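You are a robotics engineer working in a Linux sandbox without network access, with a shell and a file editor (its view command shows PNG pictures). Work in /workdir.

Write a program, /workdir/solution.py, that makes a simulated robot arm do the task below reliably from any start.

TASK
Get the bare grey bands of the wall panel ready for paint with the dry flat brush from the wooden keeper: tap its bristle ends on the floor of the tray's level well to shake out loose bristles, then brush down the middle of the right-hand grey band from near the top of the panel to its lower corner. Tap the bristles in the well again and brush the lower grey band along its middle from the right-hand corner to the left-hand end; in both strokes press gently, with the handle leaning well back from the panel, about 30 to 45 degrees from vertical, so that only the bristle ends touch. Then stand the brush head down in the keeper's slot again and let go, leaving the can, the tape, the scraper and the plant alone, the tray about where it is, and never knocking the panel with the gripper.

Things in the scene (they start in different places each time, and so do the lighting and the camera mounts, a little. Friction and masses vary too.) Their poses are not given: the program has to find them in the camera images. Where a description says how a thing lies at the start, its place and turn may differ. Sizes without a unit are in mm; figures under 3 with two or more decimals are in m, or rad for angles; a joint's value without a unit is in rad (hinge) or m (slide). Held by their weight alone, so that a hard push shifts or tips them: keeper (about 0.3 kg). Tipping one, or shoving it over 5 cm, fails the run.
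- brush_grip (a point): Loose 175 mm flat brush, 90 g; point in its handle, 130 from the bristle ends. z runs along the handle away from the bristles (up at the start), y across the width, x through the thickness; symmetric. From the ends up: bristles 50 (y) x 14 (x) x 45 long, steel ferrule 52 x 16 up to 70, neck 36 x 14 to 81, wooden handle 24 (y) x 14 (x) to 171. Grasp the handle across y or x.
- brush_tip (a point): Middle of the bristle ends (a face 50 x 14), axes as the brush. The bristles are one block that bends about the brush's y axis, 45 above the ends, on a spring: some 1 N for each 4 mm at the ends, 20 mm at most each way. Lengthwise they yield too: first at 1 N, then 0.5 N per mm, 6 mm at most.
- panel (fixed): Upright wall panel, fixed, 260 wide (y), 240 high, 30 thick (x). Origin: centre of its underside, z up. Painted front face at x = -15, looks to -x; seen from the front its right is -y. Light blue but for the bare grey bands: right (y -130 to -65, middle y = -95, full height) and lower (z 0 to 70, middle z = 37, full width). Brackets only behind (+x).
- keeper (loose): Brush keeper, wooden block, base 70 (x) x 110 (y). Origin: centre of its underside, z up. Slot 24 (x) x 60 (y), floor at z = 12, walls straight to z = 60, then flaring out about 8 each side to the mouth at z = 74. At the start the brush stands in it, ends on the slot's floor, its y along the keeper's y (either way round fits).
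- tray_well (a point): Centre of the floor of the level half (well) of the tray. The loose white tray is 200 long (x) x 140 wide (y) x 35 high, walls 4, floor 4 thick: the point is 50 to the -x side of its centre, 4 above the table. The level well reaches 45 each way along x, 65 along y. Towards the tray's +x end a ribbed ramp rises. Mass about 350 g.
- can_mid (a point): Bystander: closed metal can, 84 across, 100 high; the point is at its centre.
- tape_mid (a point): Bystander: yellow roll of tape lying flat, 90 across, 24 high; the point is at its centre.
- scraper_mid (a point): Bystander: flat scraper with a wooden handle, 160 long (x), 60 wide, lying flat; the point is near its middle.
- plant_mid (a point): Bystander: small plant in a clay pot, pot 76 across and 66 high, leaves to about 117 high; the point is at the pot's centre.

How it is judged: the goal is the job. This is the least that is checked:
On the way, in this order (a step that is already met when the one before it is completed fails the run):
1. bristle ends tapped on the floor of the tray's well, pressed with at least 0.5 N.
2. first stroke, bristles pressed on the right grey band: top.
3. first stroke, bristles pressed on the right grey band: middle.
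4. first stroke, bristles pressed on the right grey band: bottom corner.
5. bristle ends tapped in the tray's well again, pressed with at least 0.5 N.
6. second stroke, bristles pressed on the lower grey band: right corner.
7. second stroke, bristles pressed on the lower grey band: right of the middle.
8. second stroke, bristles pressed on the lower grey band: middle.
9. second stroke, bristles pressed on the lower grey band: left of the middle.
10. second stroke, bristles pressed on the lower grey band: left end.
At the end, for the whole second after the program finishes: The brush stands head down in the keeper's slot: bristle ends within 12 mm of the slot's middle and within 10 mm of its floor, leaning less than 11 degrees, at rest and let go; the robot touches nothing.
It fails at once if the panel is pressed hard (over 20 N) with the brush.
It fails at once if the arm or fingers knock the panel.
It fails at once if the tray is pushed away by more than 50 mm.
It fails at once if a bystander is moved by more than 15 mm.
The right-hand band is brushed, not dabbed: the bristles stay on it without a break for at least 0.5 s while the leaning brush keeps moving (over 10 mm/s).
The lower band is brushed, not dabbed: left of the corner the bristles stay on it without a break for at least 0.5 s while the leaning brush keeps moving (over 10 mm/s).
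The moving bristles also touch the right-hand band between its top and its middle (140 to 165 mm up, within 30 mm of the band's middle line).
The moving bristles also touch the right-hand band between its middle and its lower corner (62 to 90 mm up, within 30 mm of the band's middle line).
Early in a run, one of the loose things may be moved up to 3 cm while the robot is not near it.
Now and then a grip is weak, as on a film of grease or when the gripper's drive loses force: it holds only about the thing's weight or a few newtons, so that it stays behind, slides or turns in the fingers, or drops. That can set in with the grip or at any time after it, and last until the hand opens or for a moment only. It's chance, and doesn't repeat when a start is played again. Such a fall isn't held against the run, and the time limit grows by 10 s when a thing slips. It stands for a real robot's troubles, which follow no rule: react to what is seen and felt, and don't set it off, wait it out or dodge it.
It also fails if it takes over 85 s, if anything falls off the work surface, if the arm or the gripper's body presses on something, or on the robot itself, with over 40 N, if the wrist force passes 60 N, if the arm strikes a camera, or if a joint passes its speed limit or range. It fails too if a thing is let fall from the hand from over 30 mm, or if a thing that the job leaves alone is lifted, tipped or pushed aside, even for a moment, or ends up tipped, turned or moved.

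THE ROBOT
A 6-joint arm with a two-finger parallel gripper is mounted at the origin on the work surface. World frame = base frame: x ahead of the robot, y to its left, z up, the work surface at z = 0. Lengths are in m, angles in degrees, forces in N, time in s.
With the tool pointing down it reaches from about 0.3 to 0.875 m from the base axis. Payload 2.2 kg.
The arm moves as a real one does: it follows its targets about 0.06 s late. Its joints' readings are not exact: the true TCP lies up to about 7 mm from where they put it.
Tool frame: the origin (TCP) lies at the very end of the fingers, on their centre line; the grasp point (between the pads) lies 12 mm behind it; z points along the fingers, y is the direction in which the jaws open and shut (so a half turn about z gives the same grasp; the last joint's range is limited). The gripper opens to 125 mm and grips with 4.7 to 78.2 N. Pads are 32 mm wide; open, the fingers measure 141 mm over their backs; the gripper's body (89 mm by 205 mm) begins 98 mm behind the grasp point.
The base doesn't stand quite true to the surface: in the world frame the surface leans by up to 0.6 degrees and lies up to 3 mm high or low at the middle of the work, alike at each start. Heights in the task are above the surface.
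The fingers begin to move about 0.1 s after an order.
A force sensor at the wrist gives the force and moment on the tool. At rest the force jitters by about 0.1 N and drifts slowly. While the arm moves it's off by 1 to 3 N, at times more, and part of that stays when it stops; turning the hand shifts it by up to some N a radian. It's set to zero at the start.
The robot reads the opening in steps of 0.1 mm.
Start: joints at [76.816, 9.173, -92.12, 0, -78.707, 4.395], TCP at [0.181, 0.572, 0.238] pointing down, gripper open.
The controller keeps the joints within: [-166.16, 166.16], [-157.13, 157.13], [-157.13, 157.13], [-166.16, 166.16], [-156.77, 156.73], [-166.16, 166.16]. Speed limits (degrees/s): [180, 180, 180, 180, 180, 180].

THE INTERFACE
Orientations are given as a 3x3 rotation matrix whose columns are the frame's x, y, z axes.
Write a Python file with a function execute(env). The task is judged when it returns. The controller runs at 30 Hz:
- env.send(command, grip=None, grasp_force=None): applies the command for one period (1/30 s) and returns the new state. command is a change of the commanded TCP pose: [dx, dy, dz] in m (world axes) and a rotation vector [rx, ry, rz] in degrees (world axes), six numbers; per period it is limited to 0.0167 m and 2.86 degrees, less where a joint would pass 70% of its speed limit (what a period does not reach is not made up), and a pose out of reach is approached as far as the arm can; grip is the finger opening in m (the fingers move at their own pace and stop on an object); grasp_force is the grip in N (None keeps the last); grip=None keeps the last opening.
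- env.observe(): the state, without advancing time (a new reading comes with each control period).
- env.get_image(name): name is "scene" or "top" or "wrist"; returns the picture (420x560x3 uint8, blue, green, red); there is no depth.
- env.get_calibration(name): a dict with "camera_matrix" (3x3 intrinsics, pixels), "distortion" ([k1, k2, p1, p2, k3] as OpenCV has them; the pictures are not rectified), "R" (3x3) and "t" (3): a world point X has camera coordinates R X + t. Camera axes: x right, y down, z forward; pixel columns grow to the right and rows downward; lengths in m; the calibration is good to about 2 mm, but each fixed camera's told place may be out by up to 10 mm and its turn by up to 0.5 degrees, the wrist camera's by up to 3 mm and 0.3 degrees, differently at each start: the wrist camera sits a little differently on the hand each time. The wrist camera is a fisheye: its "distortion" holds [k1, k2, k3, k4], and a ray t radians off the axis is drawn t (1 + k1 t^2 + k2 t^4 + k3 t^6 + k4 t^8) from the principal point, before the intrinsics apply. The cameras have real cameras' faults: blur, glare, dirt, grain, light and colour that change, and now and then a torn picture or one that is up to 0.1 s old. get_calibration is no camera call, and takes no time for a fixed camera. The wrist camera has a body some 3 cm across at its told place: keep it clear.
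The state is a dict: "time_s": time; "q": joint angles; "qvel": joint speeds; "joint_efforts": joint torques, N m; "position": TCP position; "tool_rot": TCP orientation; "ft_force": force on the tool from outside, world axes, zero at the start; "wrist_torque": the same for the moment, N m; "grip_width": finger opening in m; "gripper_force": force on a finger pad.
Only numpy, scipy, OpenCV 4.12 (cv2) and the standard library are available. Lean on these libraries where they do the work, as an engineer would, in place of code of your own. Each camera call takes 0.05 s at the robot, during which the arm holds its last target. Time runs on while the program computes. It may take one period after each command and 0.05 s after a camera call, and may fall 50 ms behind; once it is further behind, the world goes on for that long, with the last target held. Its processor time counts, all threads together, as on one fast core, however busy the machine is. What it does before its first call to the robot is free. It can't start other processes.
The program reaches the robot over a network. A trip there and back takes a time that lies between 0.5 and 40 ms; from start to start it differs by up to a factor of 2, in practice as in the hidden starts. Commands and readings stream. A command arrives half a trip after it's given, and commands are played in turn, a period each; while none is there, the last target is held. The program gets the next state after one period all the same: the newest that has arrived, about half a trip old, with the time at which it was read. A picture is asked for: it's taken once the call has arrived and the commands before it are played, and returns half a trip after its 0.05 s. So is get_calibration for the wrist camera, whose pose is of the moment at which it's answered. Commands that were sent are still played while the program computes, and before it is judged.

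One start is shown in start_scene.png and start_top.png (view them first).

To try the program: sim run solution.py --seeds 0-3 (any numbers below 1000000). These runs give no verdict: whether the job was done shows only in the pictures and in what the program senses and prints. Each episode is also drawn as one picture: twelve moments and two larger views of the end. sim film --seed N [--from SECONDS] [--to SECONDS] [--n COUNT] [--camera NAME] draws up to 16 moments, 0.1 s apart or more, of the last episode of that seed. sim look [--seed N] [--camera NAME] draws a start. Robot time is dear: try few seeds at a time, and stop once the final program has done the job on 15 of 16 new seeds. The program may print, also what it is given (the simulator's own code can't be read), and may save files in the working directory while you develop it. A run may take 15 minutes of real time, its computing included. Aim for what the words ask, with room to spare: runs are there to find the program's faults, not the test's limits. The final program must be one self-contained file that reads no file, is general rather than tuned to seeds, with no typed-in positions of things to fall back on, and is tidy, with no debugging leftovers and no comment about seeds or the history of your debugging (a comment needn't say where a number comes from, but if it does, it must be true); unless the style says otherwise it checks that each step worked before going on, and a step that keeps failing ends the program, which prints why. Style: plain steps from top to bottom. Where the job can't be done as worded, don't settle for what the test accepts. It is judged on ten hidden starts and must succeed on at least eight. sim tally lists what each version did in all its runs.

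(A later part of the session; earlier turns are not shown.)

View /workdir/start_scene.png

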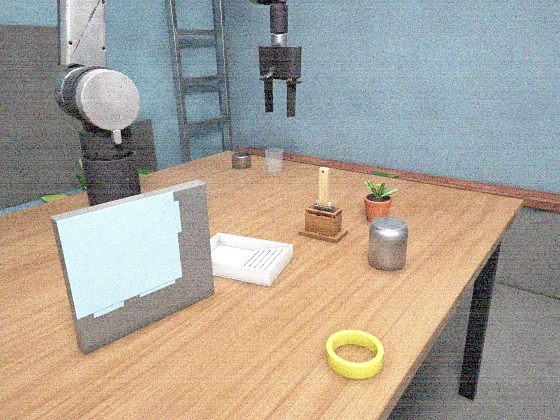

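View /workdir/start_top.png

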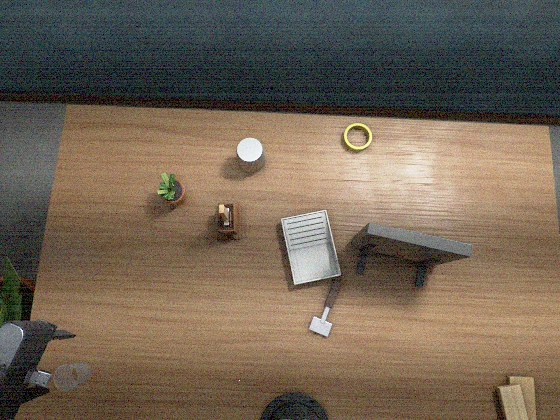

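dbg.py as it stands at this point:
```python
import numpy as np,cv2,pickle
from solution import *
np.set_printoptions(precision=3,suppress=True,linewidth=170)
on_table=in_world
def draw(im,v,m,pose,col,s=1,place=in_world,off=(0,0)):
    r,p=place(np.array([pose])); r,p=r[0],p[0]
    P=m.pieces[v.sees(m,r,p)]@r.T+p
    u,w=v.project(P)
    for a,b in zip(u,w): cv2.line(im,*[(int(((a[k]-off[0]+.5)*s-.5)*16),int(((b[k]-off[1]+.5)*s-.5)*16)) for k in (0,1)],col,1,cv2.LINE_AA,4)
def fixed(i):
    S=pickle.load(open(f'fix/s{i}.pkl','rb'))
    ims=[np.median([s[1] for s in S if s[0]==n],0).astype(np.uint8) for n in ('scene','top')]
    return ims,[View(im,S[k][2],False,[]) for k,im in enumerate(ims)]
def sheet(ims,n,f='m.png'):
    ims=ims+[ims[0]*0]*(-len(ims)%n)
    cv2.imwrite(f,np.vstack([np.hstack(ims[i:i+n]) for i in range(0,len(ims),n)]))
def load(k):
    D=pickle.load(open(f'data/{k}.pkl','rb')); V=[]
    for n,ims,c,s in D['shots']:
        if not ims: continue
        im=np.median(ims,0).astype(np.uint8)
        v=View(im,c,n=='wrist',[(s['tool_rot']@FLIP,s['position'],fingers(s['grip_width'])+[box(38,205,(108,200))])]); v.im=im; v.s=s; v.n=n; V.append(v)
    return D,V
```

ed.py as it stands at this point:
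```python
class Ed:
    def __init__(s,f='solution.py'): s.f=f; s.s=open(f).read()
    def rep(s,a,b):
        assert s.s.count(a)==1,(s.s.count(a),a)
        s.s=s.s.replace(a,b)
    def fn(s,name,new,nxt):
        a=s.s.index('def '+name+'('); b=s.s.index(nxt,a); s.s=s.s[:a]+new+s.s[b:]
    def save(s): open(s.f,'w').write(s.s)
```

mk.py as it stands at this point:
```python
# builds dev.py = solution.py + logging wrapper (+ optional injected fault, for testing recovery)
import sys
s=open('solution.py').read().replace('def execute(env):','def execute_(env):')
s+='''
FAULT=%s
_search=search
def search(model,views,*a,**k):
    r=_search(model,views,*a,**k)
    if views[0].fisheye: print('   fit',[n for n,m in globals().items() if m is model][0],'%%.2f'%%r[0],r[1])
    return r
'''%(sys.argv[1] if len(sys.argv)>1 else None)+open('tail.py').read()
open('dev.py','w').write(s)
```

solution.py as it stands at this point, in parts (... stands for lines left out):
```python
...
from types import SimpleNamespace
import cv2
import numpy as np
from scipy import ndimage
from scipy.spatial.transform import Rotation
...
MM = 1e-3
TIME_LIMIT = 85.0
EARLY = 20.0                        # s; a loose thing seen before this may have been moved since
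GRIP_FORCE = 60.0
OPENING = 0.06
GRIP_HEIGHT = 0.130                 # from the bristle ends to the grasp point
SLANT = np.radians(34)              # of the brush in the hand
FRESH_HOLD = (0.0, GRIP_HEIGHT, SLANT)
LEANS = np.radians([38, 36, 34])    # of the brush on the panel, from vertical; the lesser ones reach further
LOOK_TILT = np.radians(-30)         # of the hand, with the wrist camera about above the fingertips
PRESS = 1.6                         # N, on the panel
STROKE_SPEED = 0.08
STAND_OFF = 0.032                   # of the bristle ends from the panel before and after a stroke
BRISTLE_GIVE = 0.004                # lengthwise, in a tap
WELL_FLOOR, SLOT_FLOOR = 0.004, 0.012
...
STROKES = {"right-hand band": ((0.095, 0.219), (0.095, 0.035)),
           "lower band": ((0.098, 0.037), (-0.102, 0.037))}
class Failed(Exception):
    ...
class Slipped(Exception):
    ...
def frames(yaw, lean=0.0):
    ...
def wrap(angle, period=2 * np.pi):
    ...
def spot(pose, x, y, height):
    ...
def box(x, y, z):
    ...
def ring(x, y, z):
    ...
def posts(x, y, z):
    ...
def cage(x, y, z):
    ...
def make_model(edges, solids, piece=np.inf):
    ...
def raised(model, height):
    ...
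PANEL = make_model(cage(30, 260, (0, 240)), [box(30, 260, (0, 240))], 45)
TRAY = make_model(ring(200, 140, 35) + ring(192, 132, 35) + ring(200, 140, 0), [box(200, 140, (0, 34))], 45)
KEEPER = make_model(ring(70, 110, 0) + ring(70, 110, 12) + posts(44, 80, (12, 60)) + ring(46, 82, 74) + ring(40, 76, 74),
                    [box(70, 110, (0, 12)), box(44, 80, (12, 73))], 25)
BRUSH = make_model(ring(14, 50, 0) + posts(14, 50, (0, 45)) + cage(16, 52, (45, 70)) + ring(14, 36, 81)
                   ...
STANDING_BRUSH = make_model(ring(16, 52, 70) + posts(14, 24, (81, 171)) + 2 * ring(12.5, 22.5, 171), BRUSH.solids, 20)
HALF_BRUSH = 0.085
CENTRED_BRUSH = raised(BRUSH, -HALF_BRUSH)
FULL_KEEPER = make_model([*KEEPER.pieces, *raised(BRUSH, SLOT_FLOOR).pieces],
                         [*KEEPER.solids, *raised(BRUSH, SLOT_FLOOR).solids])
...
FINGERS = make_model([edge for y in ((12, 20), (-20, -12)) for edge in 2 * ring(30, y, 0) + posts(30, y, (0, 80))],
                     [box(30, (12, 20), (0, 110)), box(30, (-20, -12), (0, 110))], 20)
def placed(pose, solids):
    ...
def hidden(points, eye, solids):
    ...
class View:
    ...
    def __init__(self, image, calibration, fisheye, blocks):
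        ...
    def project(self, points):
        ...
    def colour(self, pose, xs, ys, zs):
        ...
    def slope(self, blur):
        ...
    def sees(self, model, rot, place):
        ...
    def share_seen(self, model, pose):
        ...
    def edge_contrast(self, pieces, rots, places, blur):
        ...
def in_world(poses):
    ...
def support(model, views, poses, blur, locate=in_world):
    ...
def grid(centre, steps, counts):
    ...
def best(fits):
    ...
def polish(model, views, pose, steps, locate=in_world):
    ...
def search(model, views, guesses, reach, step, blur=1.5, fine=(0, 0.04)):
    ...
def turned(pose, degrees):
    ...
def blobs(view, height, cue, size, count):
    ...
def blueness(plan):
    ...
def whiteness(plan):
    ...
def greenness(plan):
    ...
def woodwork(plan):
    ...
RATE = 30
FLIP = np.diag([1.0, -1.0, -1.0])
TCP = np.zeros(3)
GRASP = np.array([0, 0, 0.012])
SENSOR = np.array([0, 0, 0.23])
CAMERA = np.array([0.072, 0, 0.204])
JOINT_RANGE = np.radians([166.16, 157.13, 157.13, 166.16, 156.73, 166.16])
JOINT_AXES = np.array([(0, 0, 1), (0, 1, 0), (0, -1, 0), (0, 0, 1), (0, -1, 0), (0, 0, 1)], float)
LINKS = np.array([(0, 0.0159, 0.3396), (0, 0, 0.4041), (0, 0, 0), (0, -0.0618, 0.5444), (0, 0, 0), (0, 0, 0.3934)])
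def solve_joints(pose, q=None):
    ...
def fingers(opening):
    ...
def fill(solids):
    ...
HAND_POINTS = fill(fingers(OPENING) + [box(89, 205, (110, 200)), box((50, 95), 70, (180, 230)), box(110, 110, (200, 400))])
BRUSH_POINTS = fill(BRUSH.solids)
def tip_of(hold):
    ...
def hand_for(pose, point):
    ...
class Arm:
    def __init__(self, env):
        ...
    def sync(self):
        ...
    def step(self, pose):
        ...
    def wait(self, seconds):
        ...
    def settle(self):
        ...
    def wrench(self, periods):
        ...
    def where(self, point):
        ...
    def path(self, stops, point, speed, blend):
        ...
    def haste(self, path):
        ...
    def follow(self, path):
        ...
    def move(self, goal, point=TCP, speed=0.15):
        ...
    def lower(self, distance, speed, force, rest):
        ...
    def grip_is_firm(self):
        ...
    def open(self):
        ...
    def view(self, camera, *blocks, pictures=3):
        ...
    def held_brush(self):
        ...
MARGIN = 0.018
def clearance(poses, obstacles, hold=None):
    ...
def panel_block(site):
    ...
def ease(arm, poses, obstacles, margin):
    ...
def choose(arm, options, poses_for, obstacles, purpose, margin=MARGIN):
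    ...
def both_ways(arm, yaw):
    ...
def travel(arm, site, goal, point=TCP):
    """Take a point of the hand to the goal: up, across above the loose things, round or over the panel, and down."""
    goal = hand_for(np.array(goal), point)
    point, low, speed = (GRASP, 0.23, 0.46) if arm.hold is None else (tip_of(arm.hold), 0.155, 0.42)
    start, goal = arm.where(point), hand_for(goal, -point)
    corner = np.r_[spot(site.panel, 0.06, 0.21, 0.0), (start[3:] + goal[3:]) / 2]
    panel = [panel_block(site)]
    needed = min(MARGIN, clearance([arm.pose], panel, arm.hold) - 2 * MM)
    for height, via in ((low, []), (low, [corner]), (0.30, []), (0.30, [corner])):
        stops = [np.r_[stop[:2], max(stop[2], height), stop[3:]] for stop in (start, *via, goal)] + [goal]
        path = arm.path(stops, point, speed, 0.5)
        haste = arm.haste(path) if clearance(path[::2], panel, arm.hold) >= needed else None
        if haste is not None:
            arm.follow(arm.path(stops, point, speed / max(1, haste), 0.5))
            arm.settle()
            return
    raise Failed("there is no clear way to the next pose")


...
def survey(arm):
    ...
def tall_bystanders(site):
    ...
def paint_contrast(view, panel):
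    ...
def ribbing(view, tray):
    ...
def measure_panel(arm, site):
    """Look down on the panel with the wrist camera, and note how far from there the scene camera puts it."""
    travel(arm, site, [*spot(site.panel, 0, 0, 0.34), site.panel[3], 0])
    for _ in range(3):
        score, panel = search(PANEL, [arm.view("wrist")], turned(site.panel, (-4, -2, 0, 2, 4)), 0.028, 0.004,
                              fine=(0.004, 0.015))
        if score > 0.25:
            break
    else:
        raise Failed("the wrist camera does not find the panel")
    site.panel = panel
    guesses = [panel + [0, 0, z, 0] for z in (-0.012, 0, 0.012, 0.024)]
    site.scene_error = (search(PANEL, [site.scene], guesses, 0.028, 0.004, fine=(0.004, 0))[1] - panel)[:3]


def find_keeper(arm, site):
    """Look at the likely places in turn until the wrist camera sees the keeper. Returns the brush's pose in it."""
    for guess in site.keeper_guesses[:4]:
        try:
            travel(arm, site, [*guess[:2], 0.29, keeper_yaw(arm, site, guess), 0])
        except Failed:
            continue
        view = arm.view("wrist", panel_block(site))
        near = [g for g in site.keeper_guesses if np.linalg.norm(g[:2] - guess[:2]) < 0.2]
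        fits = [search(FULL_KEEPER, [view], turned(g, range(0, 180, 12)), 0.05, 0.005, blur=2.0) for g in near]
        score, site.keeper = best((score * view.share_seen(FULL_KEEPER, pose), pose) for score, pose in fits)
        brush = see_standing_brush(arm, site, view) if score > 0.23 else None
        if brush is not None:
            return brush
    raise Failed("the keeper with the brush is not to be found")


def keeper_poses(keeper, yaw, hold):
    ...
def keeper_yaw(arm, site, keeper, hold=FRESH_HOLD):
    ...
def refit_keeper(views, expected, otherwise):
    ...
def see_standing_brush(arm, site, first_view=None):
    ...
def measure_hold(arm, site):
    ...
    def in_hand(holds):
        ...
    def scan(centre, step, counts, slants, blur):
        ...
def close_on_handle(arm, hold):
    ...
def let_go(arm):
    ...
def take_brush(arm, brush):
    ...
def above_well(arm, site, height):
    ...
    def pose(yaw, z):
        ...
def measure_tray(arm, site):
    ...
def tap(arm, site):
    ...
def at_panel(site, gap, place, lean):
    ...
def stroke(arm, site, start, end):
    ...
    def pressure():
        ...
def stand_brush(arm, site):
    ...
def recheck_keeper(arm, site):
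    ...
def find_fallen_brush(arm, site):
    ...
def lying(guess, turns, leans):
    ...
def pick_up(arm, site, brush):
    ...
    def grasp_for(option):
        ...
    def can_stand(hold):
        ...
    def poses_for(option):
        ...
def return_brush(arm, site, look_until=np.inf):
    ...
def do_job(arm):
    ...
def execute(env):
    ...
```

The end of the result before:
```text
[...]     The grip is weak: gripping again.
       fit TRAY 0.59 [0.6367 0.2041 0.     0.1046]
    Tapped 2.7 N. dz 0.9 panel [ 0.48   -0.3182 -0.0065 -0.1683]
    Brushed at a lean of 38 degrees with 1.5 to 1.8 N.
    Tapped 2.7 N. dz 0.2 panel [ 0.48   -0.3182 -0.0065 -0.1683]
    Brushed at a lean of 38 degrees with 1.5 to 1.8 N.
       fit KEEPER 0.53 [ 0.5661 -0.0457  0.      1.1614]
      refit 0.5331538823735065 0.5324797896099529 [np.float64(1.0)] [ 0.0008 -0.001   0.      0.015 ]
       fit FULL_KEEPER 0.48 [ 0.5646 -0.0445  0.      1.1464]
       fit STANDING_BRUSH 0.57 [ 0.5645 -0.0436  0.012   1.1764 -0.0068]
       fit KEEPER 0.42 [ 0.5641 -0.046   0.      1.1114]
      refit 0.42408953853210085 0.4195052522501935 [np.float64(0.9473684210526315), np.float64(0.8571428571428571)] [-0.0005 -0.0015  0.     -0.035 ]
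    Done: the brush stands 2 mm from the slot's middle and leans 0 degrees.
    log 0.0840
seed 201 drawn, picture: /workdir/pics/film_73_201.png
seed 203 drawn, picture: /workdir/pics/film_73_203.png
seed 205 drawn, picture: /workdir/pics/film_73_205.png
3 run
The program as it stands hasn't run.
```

```bash
cd /workdir && sim tally | tail -2 | head -1; python3 - <<'EOF'
import pickle,numpy as np
D=pickle.load(open('data/0.0963.pkl','rb'))
for s in D['log'][::15]:
    if s['time_s']>24 and s['time_s']<38: print(round(s['time_s'],1),np.round(s['position'],3))
EOF
sim film --seed 201 --from 31 --to 35 --n 4 --camera scene; sim film --help
```

```text
version 12, dev.py: 3 runs, on seeds 201,203,205; peak wrist force 5 N, highest fall 0 mm, largest shift of a thing to be left alone 0 mm
24.1 [0.639 0.153 0.276]
24.6 [0.472 0.295 0.276]
25.1 [0.447 0.314 0.166]
25.6 [0.448 0.315 0.16 ]
26.1 [0.447 0.313 0.133]
26.6 [0.447 0.314 0.123]
27.1 [0.445 0.308 0.133]
27.6 [0.495 0.275 0.275]
28.1 [0.668 0.128 0.266]
28.6 [ 0.782 -0.04   0.232]
29.1 [ 0.783 -0.057  0.148]
29.6 [ 0.783 -0.057  0.15 ]
30.1 [ 0.76  -0.057  0.117]
30.6 [ 0.751 -0.056  0.117]
31.1 [ 0.749 -0.063  0.117]
31.6 [ 0.749 -0.106  0.117]
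32.1 [ 0.749 -0.146  0.117]
32.6 [ 0.748 -0.186  0.117]
33.1 [ 0.747 -0.226  0.117]
33.6 [ 0.747 -0.258  0.116]
34.1 [ 0.781 -0.253  0.148]
34.6 [ 0.784 -0.154  0.15 ]
35.1 [ 0.782 -0.154  0.204]
35.6 [0.732 0.004 0.342]
36.1 [0.712 0.065 0.36 ]
36.9 [0.694 0.076 0.354]
37.4 [0.604 0.138 0.327]
37.9 [0.512 0.196 0.301]
picture: /workdir/pics/part_12_201.png
usage: sim film [-h] [--seed SEED] [--from START] [--to STOP] [--n N]
                [--camera CAMERA]

options:
  -h, --help       show this help message and exit
  --seed SEED
  --from START
  --to STOP
  --n N
  --camera CAMERA
```

View /workdir/pics/part_12_201.png

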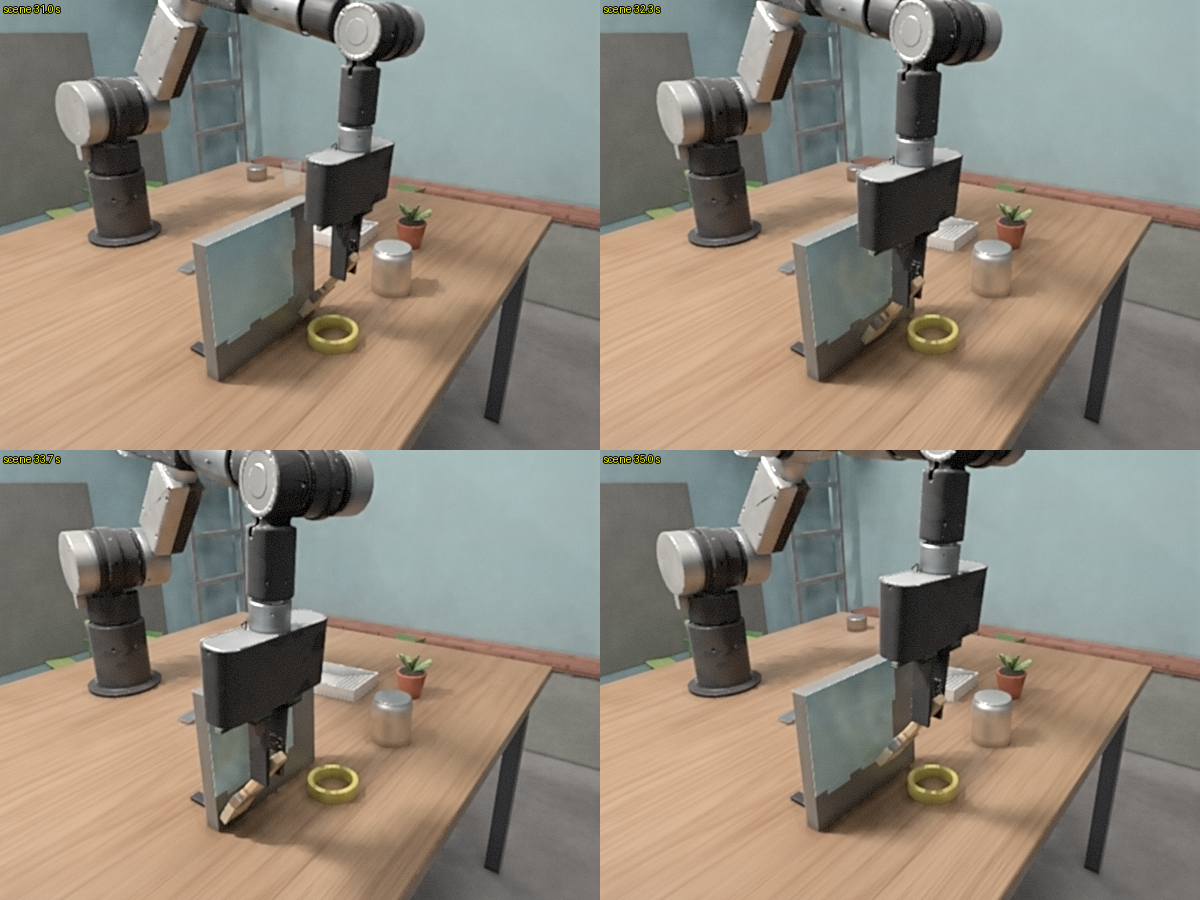

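```bash
cd /workdir && cat > t20.py <<'EOF'
from dbg import *
import sys
D,V=load(sys.argv[1]); v=[v for v in V if v.n=='scene'][0]
F=cv2.imread(sys.argv[2]); panel=np.array(eval(sys.argv[3]))
out=[]
for k in range(4):
    im=cv2.resize(F[(k//2)*450:(k//2)*450+450,(k%2)*600:(k%2)*600+600],(560,420),interpolation=cv2.INTER_AREA)
    c=[c for n,i,c,s in D['shots'] if n=='scene'][0]
    w=View(im,c,False,[])
    if k==0: sc,p=search(PANEL,[v],[panel+[0,0,z,0] for z in (-.012,0,.012,.024)],.028,.004,fine=(.004,.01)); print(sc,p)
    gs=[np.r_[p[:3]+frames(p[3])@[.02,y,z],p[3],np.radians(38)] for y in np.arange(-.12,.12,.004) for z in np.arange(.01,.06,.002)]
    gs=np.array(gs); s=np.concatenate([support(BRUSH,[w],g,.7) for g in np.array_split(gs,30)]); g=gs[s.argmax()]
    print(k,s.max(),(g[:3]-p[:3])@frames(p[3]))
    u,q=v.project(g[None,:3]); off=(int(u[0])-50,int(q[0])-70)
    z=cv2.resize(im[off[1]:off[1]+110,off[0]:off[0]+110],None,fx=5,fy=5,interpolation=cv2.INTER_CUBIC)
    draw(z,w,make_model(cage(30,260,(0,240))+ring(30,260,37),PANEL.solids,20),p,(0,0,255),5,off=off); draw(z,w,BRUSH,g,(0,255,0),5,off=off); out.append(z)
sheet(out[:3],3)
EOF
python3 t20.py 0.0963 pics/part_12_201.png "[0.6515,-0.1542,-0.0105,-0.0059]"
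```

View /workdir/m.png

```text
0.6345495579046604 [ 0.652 -0.15  -0.003 -0.02 ]
0 0.40219962353246963 [0.02  0.112 0.018]
1 0.39387307712887787 [ 0.02  -0.028  0.01 ]
2 0.4175710694143769 [ 0.02  -0.1    0.026]
3 0.3679289079805184 [0.02  0.044 0.054]
```

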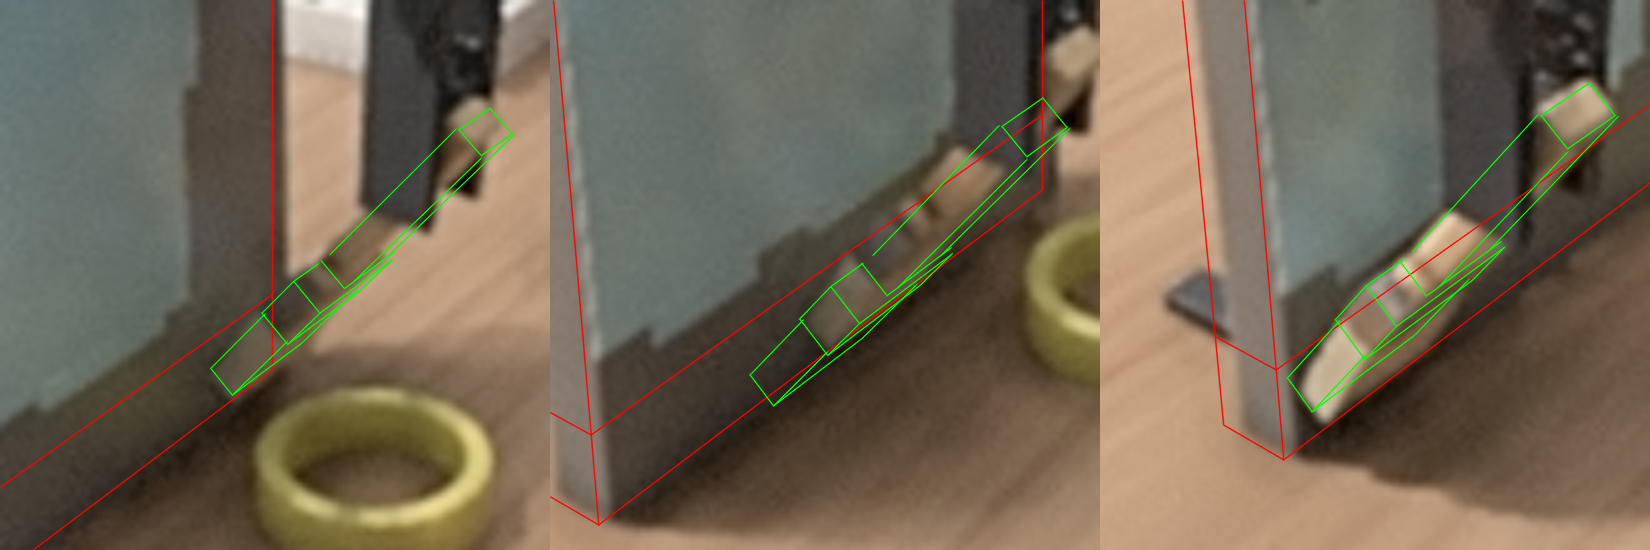

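```bash
cd /workdir && cat > e.py <<'EOF'
from ed import Ed
e=Ed()
e.rep('''    site.panel = panel
    guesses''','''    # Heights are left as they are: gripping the brush where it stands refers its ends to the table.
    site.panel = panel * [1, 1, 0, 1]
    guesses''')
e.save()
EOF
python3 e.py && python3 mk.py && sim run dev.py --seeds 201,205 | grep -v "fit"; sim tally | tail -2 | head -1
cat > t21.py <<'EOF'
import pickle,numpy as np,sys,subprocess,cv2
from dbg import *
out=[]
for seed,key in zip(sys.argv[1::2],sys.argv[2::2]):
    D,V=load(key); v=[v for v in V if v.n=='scene'][0]
    L=[s for s in D['log'] if 0.10<s['position'][2]<0.135 and s['tool_rot'][2,2]<-.99 and s['time_s']>20]
    L1=[s for s in L if s['time_s']>L[-1]['time_s']-5]
    for s in (L[0] if L[0]['time_s']<L1[0]['time_s'] else L1[0],L1[len(L1)//4+5],L1[-6]):
        t=s['time_s']; r=subprocess.run(f'sim film --seed {seed} --from {t-.1:.2f} --to {t:.2f} --n 2 --camera scene',shell=True,capture_output=True,text=True).stdout
        F=cv2.imread(r.split()[-1]); W=F.shape[1]//2; im=F[:W*3//4,W:]; k=W/560
        p=s['position']+s['tool_rot']@FLIP@tip_of(FRESH_HOLD); u,q=v.project(p[None]); u,q=int(u[0]*k),int(q[0]*k); h=int(55*k)
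        out.append(cv2.resize(im[q-h-10:q+h-10,u-h:u+h],(500,500),interpolation=cv2.INTER_CUBIC))
sheet(out,3)
EOF
python3 t21.py 201 0.0963 205 0.0840
```

View /workdir/m.png

```text
seed 201: ran (46.13 s, 2.14 s of it while the program computed)
  peaks (forces smoothed over 0.04 s; joint_speed as a share of its limit): {'wrist_N': 4.53, 'joint_speed': 0.63}
  printed:
    Tapped in the well with 2.6 N.
    Brushed at a lean of 38 degrees with 1.5 to 1.9 N.
    Tapped in the well with 2.7 N.
    Brushed at a lean of 38 degrees with 1.4 to 1.7 N.
    Done: the brush stands 0 mm from the slot's middle and leans 1 degrees.
    log 0.0963
seed 205: ran (47.41 s, 2.21 s of it while the program computed)
  peaks (forces smoothed over 0.04 s; joint_speed as a share of its limit): {'wrist_N': 4.14, 'joint_speed': 0.62}
  printed:
    Tapped in the well with 2.9 N.
    Brushed at a lean of 38 degrees with 1.5 to 1.9 N.
    Tapped in the well with 2.6 N.
    Brushed at a lean of 38 degrees with 1.4 to 1.8 N.
    Done: the brush stands 1 mm from the slot's middle and leans 0 degrees.
    log 0.0840
seed 201 drawn, picture: /workdir/pics/film_75_201.png
seed 205 drawn, picture: /workdir/pics/film_75_205.png
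2 run
version 13, dev.py: 2 runs, on seeds 201,205; peak wrist force 4 N, highest fall 0 mm, largest shift of a thing to be left alone 0 mm
```

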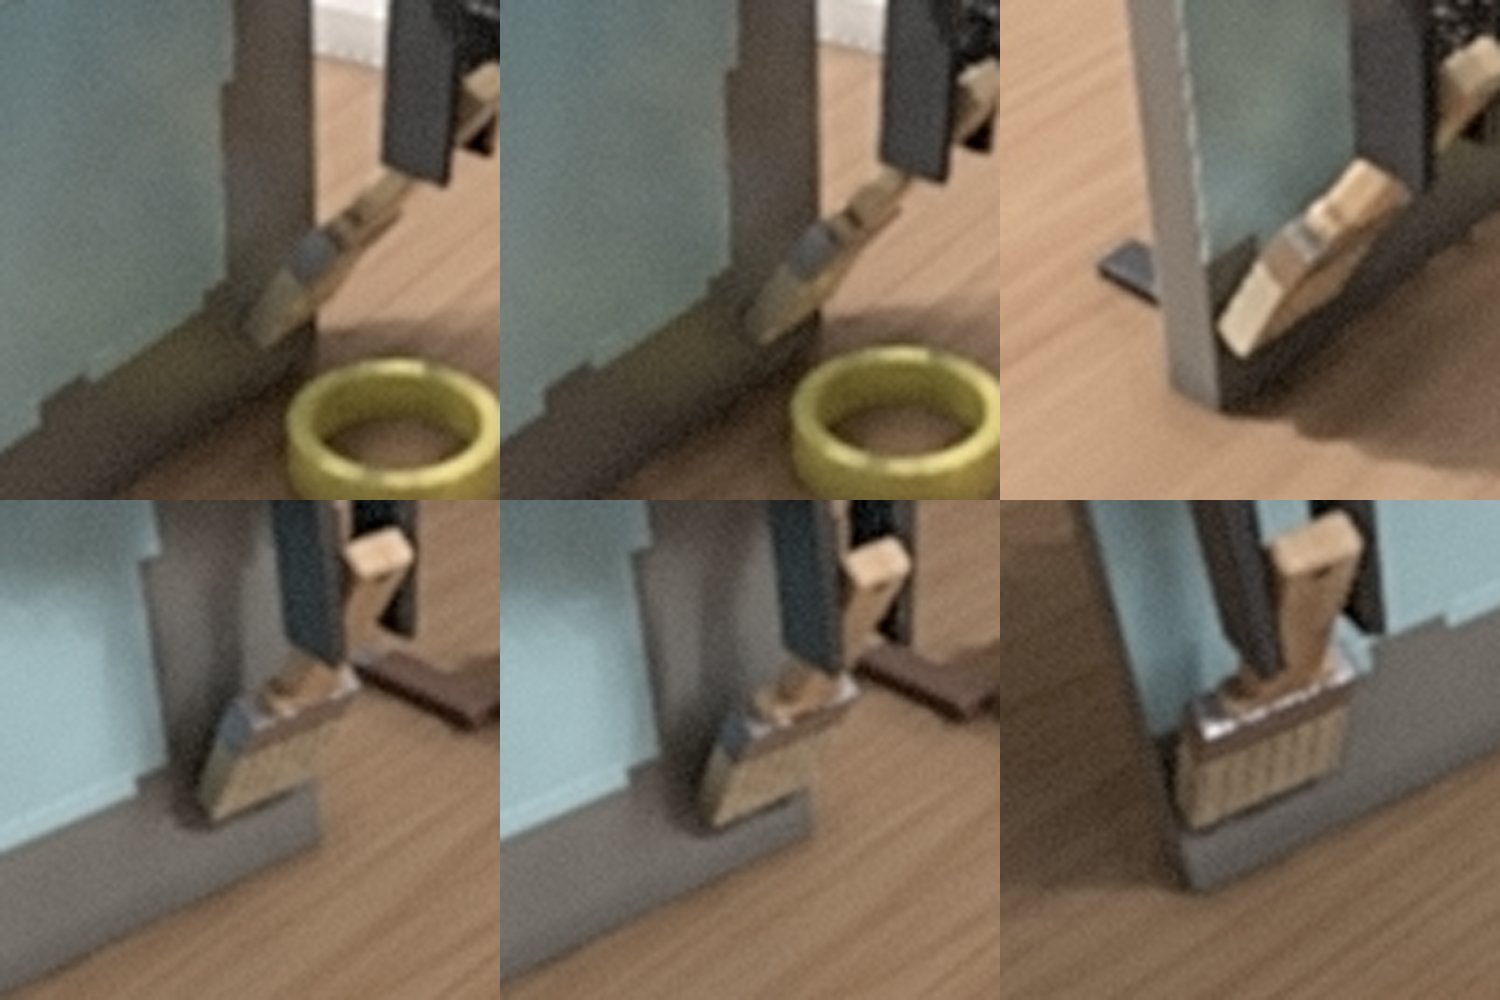

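```bash
cd /workdir && python3 mk.py && cat >> dev.py <<'EOF'
_rk=recheck_keeper; _n=[]
def recheck_keeper(arm,site):
    _rk(arm,site)
    if not _n: _n.append(1); site.keeper=np.r_[spot(site.keeper,0.034,0,0),site.keeper[3]]
EOF
sim run dev.py --seeds 205; sim tally | tail -2 | head -1
```

```text
seed 205: ran (72.94 s, 3.8 s of it while the program computed)
  peaks (forces smoothed over 0.04 s; joint_speed as a share of its limit): {'wrist_N': 5.43, 'joint_speed': 0.64}
  printed:
       fit PANEL 0.64 [ 0.48   -0.3182 -0.0065 -0.1683]
       fit FULL_KEEPER 0.47 [ 0.567  -0.0456  0.      1.1812]
       fit FULL_KEEPER 0.23 [ 0.7419 -0.1462  0.      5.0731]
       fit FULL_KEEPER 0.22 [ 0.7429 -0.1479  0.      5.0584]
       fit FULL_KEEPER 0.48 [ 0.5668 -0.0456  0.      1.1664]
       fit STANDING_BRUSH 0.56 [ 0.5678 -0.0449  0.012   1.1626 -0.0087]
       fit KEEPER 0.43 [ 0.5648 -0.0461  0.      1.1191]
       fit TRAY 0.60 [0.6395 0.2063 0.     0.0819]
    Tapped in the well with 2.8 N.
    Brushed at a lean of 38 degrees with 1.5 to 1.9 N.
    Tapped in the well with 2.7 N.
    Brushed at a lean of 38 degrees with 1.5 to 1.9 N.
       fit KEEPER 0.48 [ 0.5646 -0.0476  0.      1.1236]
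       fit FULL_KEEPER 0.37 [ 0.5659 -0.0469  0.      1.1362]
       fit STANDING_BRUSH 0.32 [ 0.5657 -0.0483  0.012   1.1699  0.2364]
       fit CENTRED_BRUSH 0.65 [0.6204 0.0664 0.0249 1.1382 1.3233]
    The grip is weak: gripping again.
       fit KEEPER 0.49 [ 0.5672 -0.0508  0.     -2.003 ]
       fit FULL_KEEPER 0.43 [ 0.5699 -0.054   0.     -2.0228]
       fit STANDING_BRUSH 0.51 [ 0.5702 -0.0549  0.012  -2.0115 -0.0037]
       fit KEEPER 0.41 [ 0.5669 -0.0535  0.     -2.0205]
    Done: the brush stands 4 mm from the slot's middle and leans 0 degrees.
    log 0.0840
seed 205 drawn, picture: /workdir/pics/film_76_205.png
1 run
version 14, dev.py: 1 runs, on seeds 205; peak wrist force 5 N, highest fall 1 mm, largest shift of a thing to be left alone 2 mm
```

View /workdir/pics/film_76_205.png

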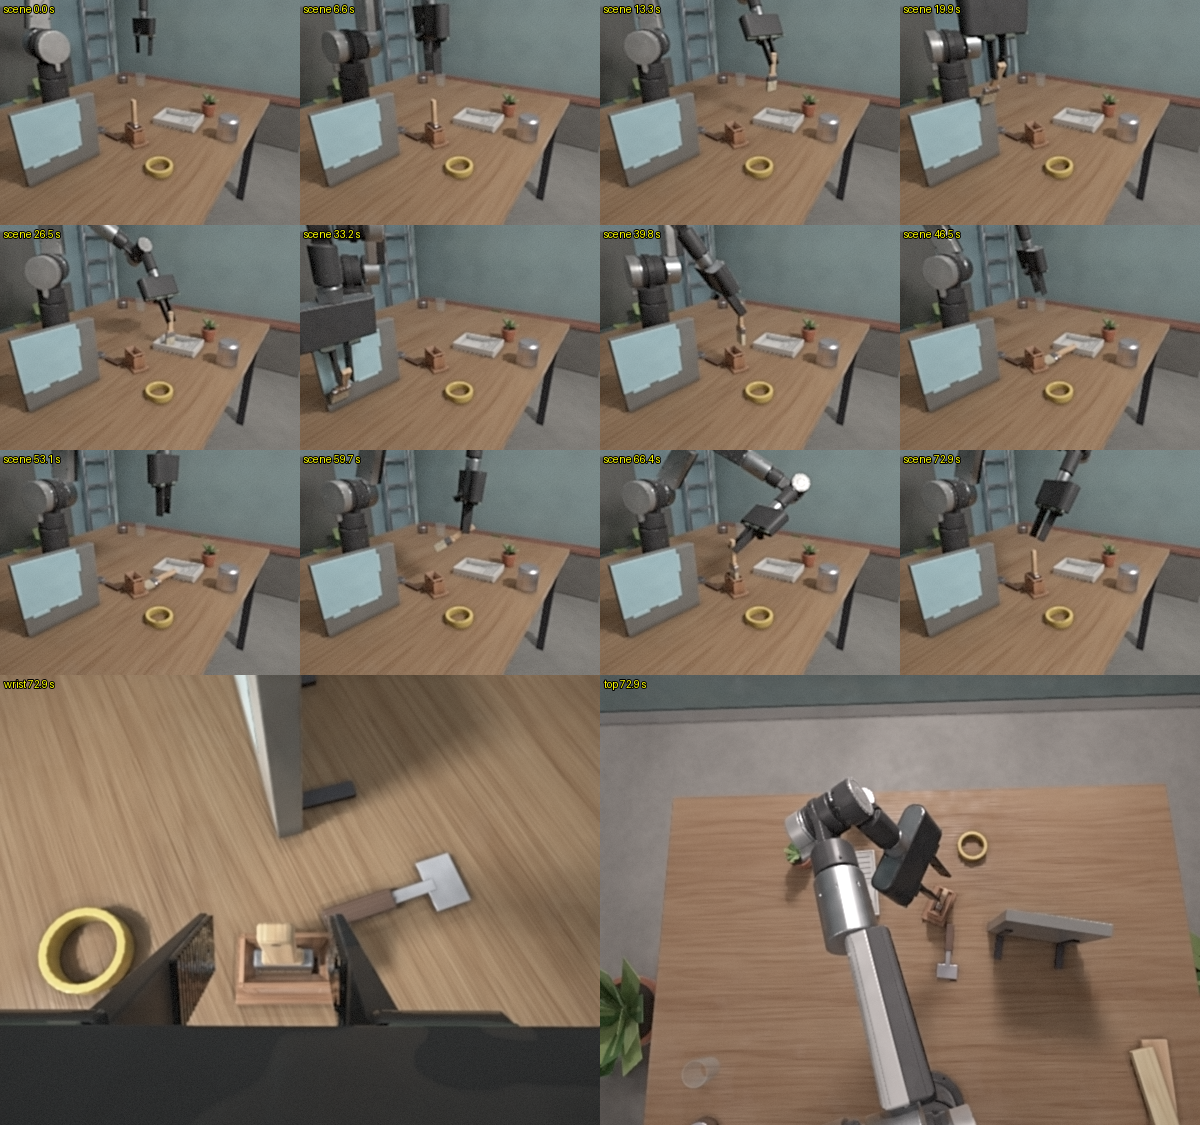

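```bash
cd /workdir && sim run solution.py --seeds 300-307; sim tally | tail -1
cat > ends.py <<'EOF'
import cv2,glob,sys,numpy as np,os
ims=[]
for s in range(int(sys.argv[1]),int(sys.argv[2])+1):
    f=max(glob.glob(f'pics/film_*_{s}.png'),key=os.path.getmtime); F=cv2.imread(f)
    im=np.hstack([cv2.resize(F[450:675,900:],(600,450),interpolation=cv2.INTER_CUBIC)[60:360,130:530],F[825:,100:500]]); cv2.putText(im,str(s),(5,25),0,.9,(0,255,255),2); ims.append(im)
cv2.imwrite('m.png',np.vstack([np.hstack(ims[i:i+2]) for i in range(0,len(ims),2)]))
EOF
python3 ends.py 300 307
```

View /workdir/m.png

```text
seed 300: ran (47.95 s, 2.23 s of it while the program computed)
  peaks (forces smoothed over 0.04 s; joint_speed as a share of its limit): {'wrist_N': 4.72, 'joint_speed': 0.62}
  printed:
    Tapped in the well with 2.3 N.
    Brushed at a lean of 38 degrees with 1.5 to 1.9 N.
    Tapped in the well with 2.6 N.
    Brushed at a lean of 38 degrees with 1.4 to 1.9 N.
    Done: the brush stands 6 mm from the slot's middle and leans 0 degrees.
seed 301: ran (6.33 s, 1.77 s of it while the program computed)
  peaks (forces smoothed over 0.04 s; joint_speed as a share of its limit): {'wrist_N': 2.89, 'joint_speed': 0.44}
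  printed:
    Stopped: the keeper with the brush is not to be found.
seed 302: ran (47.08 s, 2.43 s of it while the program computed)
  peaks (forces smoothed over 0.04 s; joint_speed as a share of its limit): {'wrist_N': 4.42, 'joint_speed': 0.62}
  printed:
    Tapped in the well with 2.8 N.
    Brushed at a lean of 38 degrees with 1.5 to 1.9 N.
    Tapped in the well with 2.7 N.
    Brushed at a lean of 38 degrees with 1.5 to 1.8 N.
    Done: the brush stands 1 mm from the slot's middle and leans 1 degrees.
seed 303: ran (48.29 s, 2.39 s of it while the program computed)
  peaks (forces smoothed over 0.04 s; joint_speed as a share of its limit): {'wrist_N': 4.7, 'joint_speed': 0.62}
  printed:
    Tapped in the well with 2.9 N.
    Brushed at a lean of 38 degrees with 1.5 to 1.9 N.
    Tapped in the well with 2.8 N.
    Brushed at a lean of 38 degrees with 1.5 to 1.8 N.
    Done: the brush stands 3 mm from the slot's middle and leans 1 degrees.
seed 304: ran (47.46 s, 2.25 s of it while the program computed)
  peaks (forces smoothed over 0.04 s; joint_speed as a share of its limit): {'wrist_N': 4.45, 'joint_speed': 0.62}
  printed:
    Tapped in the well with 2.7 N.
    Brushed at a lean of 38 degrees with 1.5 to 1.8 N.
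    Tapped in the well with 3.0 N.
    Brushed at a lean of 38 degrees with 1.5 to 1.8 N.
    Done: the brush stands 2 mm from the slot's middle and leans 1 degrees.
seed 305: ran (49.24 s, 2.07 s of it while the program computed)
  peaks (forces smoothed over 0.04 s; joint_speed as a share of its limit): {'wrist_N': 4.9, 'joint_speed': 0.62}
  printed:
    Tapped in the well with 2.7 N.
    Brushed at a lean of 38 degrees with 1.5 to 1.9 N.
    Tapped in the well with 2.7 N.
    Brushed at a lean of 38 degrees with 1.5 to 1.8 N.
    Done: the brush stands 1 mm from the slot's middle and leans 0 degrees.
seed 306: ran (45.2 s, 2.75 s of it while the program computed)
  peaks (forces smoothed over 0.04 s; joint_speed as a share of its limit): {'wrist_N': 4.71, 'joint_speed': 0.6}
  printed:
    Tapped in the well with 2.9 N.
    Brushed at a lean of 38 degrees with 1.5 to 1.9 N.
    Tapped in the well with 2.6 N.
    Brushed at a lean of 38 degrees with 1.4 to 1.8 N.
    Done: the brush stands 2 mm from the slot's middle and leans 0 degrees.
seed 307: ran (46.1 s, 2.17 s of it while the program computed)
  peaks (forces smoothed over 0.04 s; joint_speed as a share of its limit): {'wrist_N': 4.76, 'joint_speed': 0.66}
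  printed:
    Tapped in the well with 2.7 N.
    Brushed at a lean of 38 degrees with 1.5 to 1.9 N.
    Tapped in the well with 2.6 N.
    Brushed at a lean of 38 degrees with 1.4 to 1.7 N.
    Done: the brush stands 1 mm from the slot's middle and leans 0 degrees.
seed 300 drawn, picture: /workdir/pics/film_84_300.png
seed 301 drawn, picture: /workdir/pics/film_84_301.png
seed 302 drawn, picture: /workdir/pics/film_84_302.png
seed 303 drawn, picture: /workdir/pics/film_84_303.png
seed 304 drawn, picture: /workdir/pics/film_84_304.png
seed 305 drawn, picture: /workdir/pics/film_84_305.png
seed 306 drawn, picture: /workdir/pics/film_84_306.png
seed 307 drawn, picture: /workdir/pics/film_84_307.png
8 run
version 15, solution.py as it stands: 8 runs, on seeds 300-307; peak wrist force 5 N, highest fall 0 mm, largest shift of a thing to be left alone 0 mm
```

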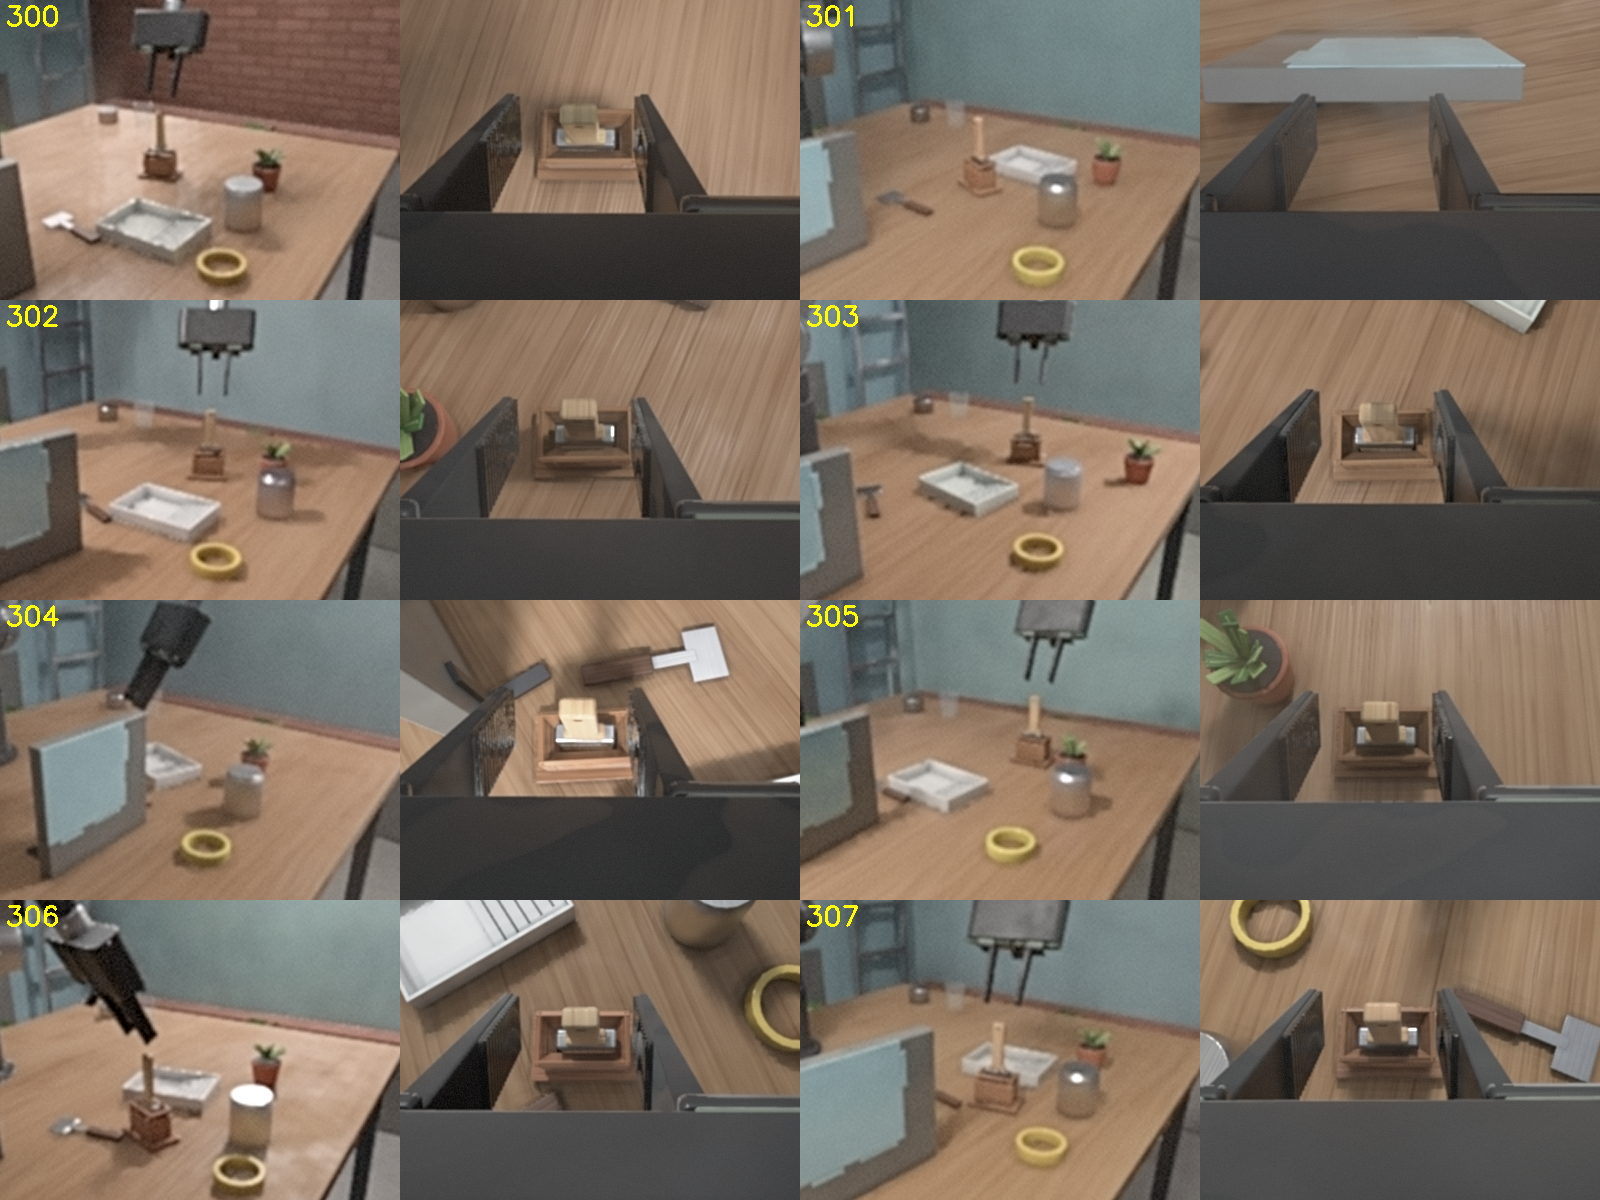

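```bash
cd /workdir && python3 mk.py && python3 - <<'EOF'
s=open('dev.py').read()
s=s.replace('''        except Failed:
            continue''','''        except Failed as f:
            print(f,guess,arm.pose,arm.state['q'],site.panel); continue''')
s=s.replace('''        if haste is not None:
''','''        if haste is None: print('  route',height,len(via),clearance(path[::2], panel, arm.hold),needed,goal)
        if haste is not None:
''')
open('dev.py','w').write(s)
EOF
sim run dev.py --seeds 301
```

View /workdir/pics/film_84_301.png

```text
seed 301: ran (5.43 s, 0.88 s of it while the program computed)
  peaks (forces smoothed over 0.04 s; joint_speed as a share of its limit): {'wrist_N': 2.89, 'joint_speed': 0.44}
  printed:
       fit PANEL 0.65 [ 0.4353 -0.28   -0.008  -0.1615]
    there is no clear pose within reach to work at the keeper [ 0.4017 -0.2414  0.     -0.065 ] [ 0.4405 -0.2974  0.3447 -0.1634 -0.0082] [-29.1007  -2.5649 -93.1048   0.0455 -88.9783 -19.7394] [ 0.4353 -0.28   -0.     -0.1615]
    there is no clear pose within reach to work at the keeper [ 0.3925 -0.2971  0.      2.9616] [ 0.4405 -0.2974  0.3447 -0.1634 -0.0082] [-29.1007  -2.5649 -93.1048   0.0455 -88.9783 -19.7394] [ 0.4353 -0.28   -0.     -0.1615]
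    there is no clear pose within reach to work at the keeper [ 0.3948 -0.1976  0.      1.2017] [ 0.4405 -0.2974  0.3447 -0.1634 -0.0082] [-29.1007  -2.5649 -93.1048   0.0455 -88.9783 -19.7394] [ 0.4353 -0.28   -0.     -0.1615]
    there is no clear pose within reach to work at the keeper [ 0.3948 -0.4023  0.      3.3807] [ 0.4405 -0.2974  0.3447 -0.1634 -0.0082] [-29.1007  -2.5649 -93.1048   0.0455 -88.9783 -19.7394] [ 0.4353 -0.28   -0.     -0.1615]
    Stopped: the keeper with the brush is not to be found.
    log 0.0541
seed 301 drawn, picture: /workdir/pics/film_85_301.png
1 run
```

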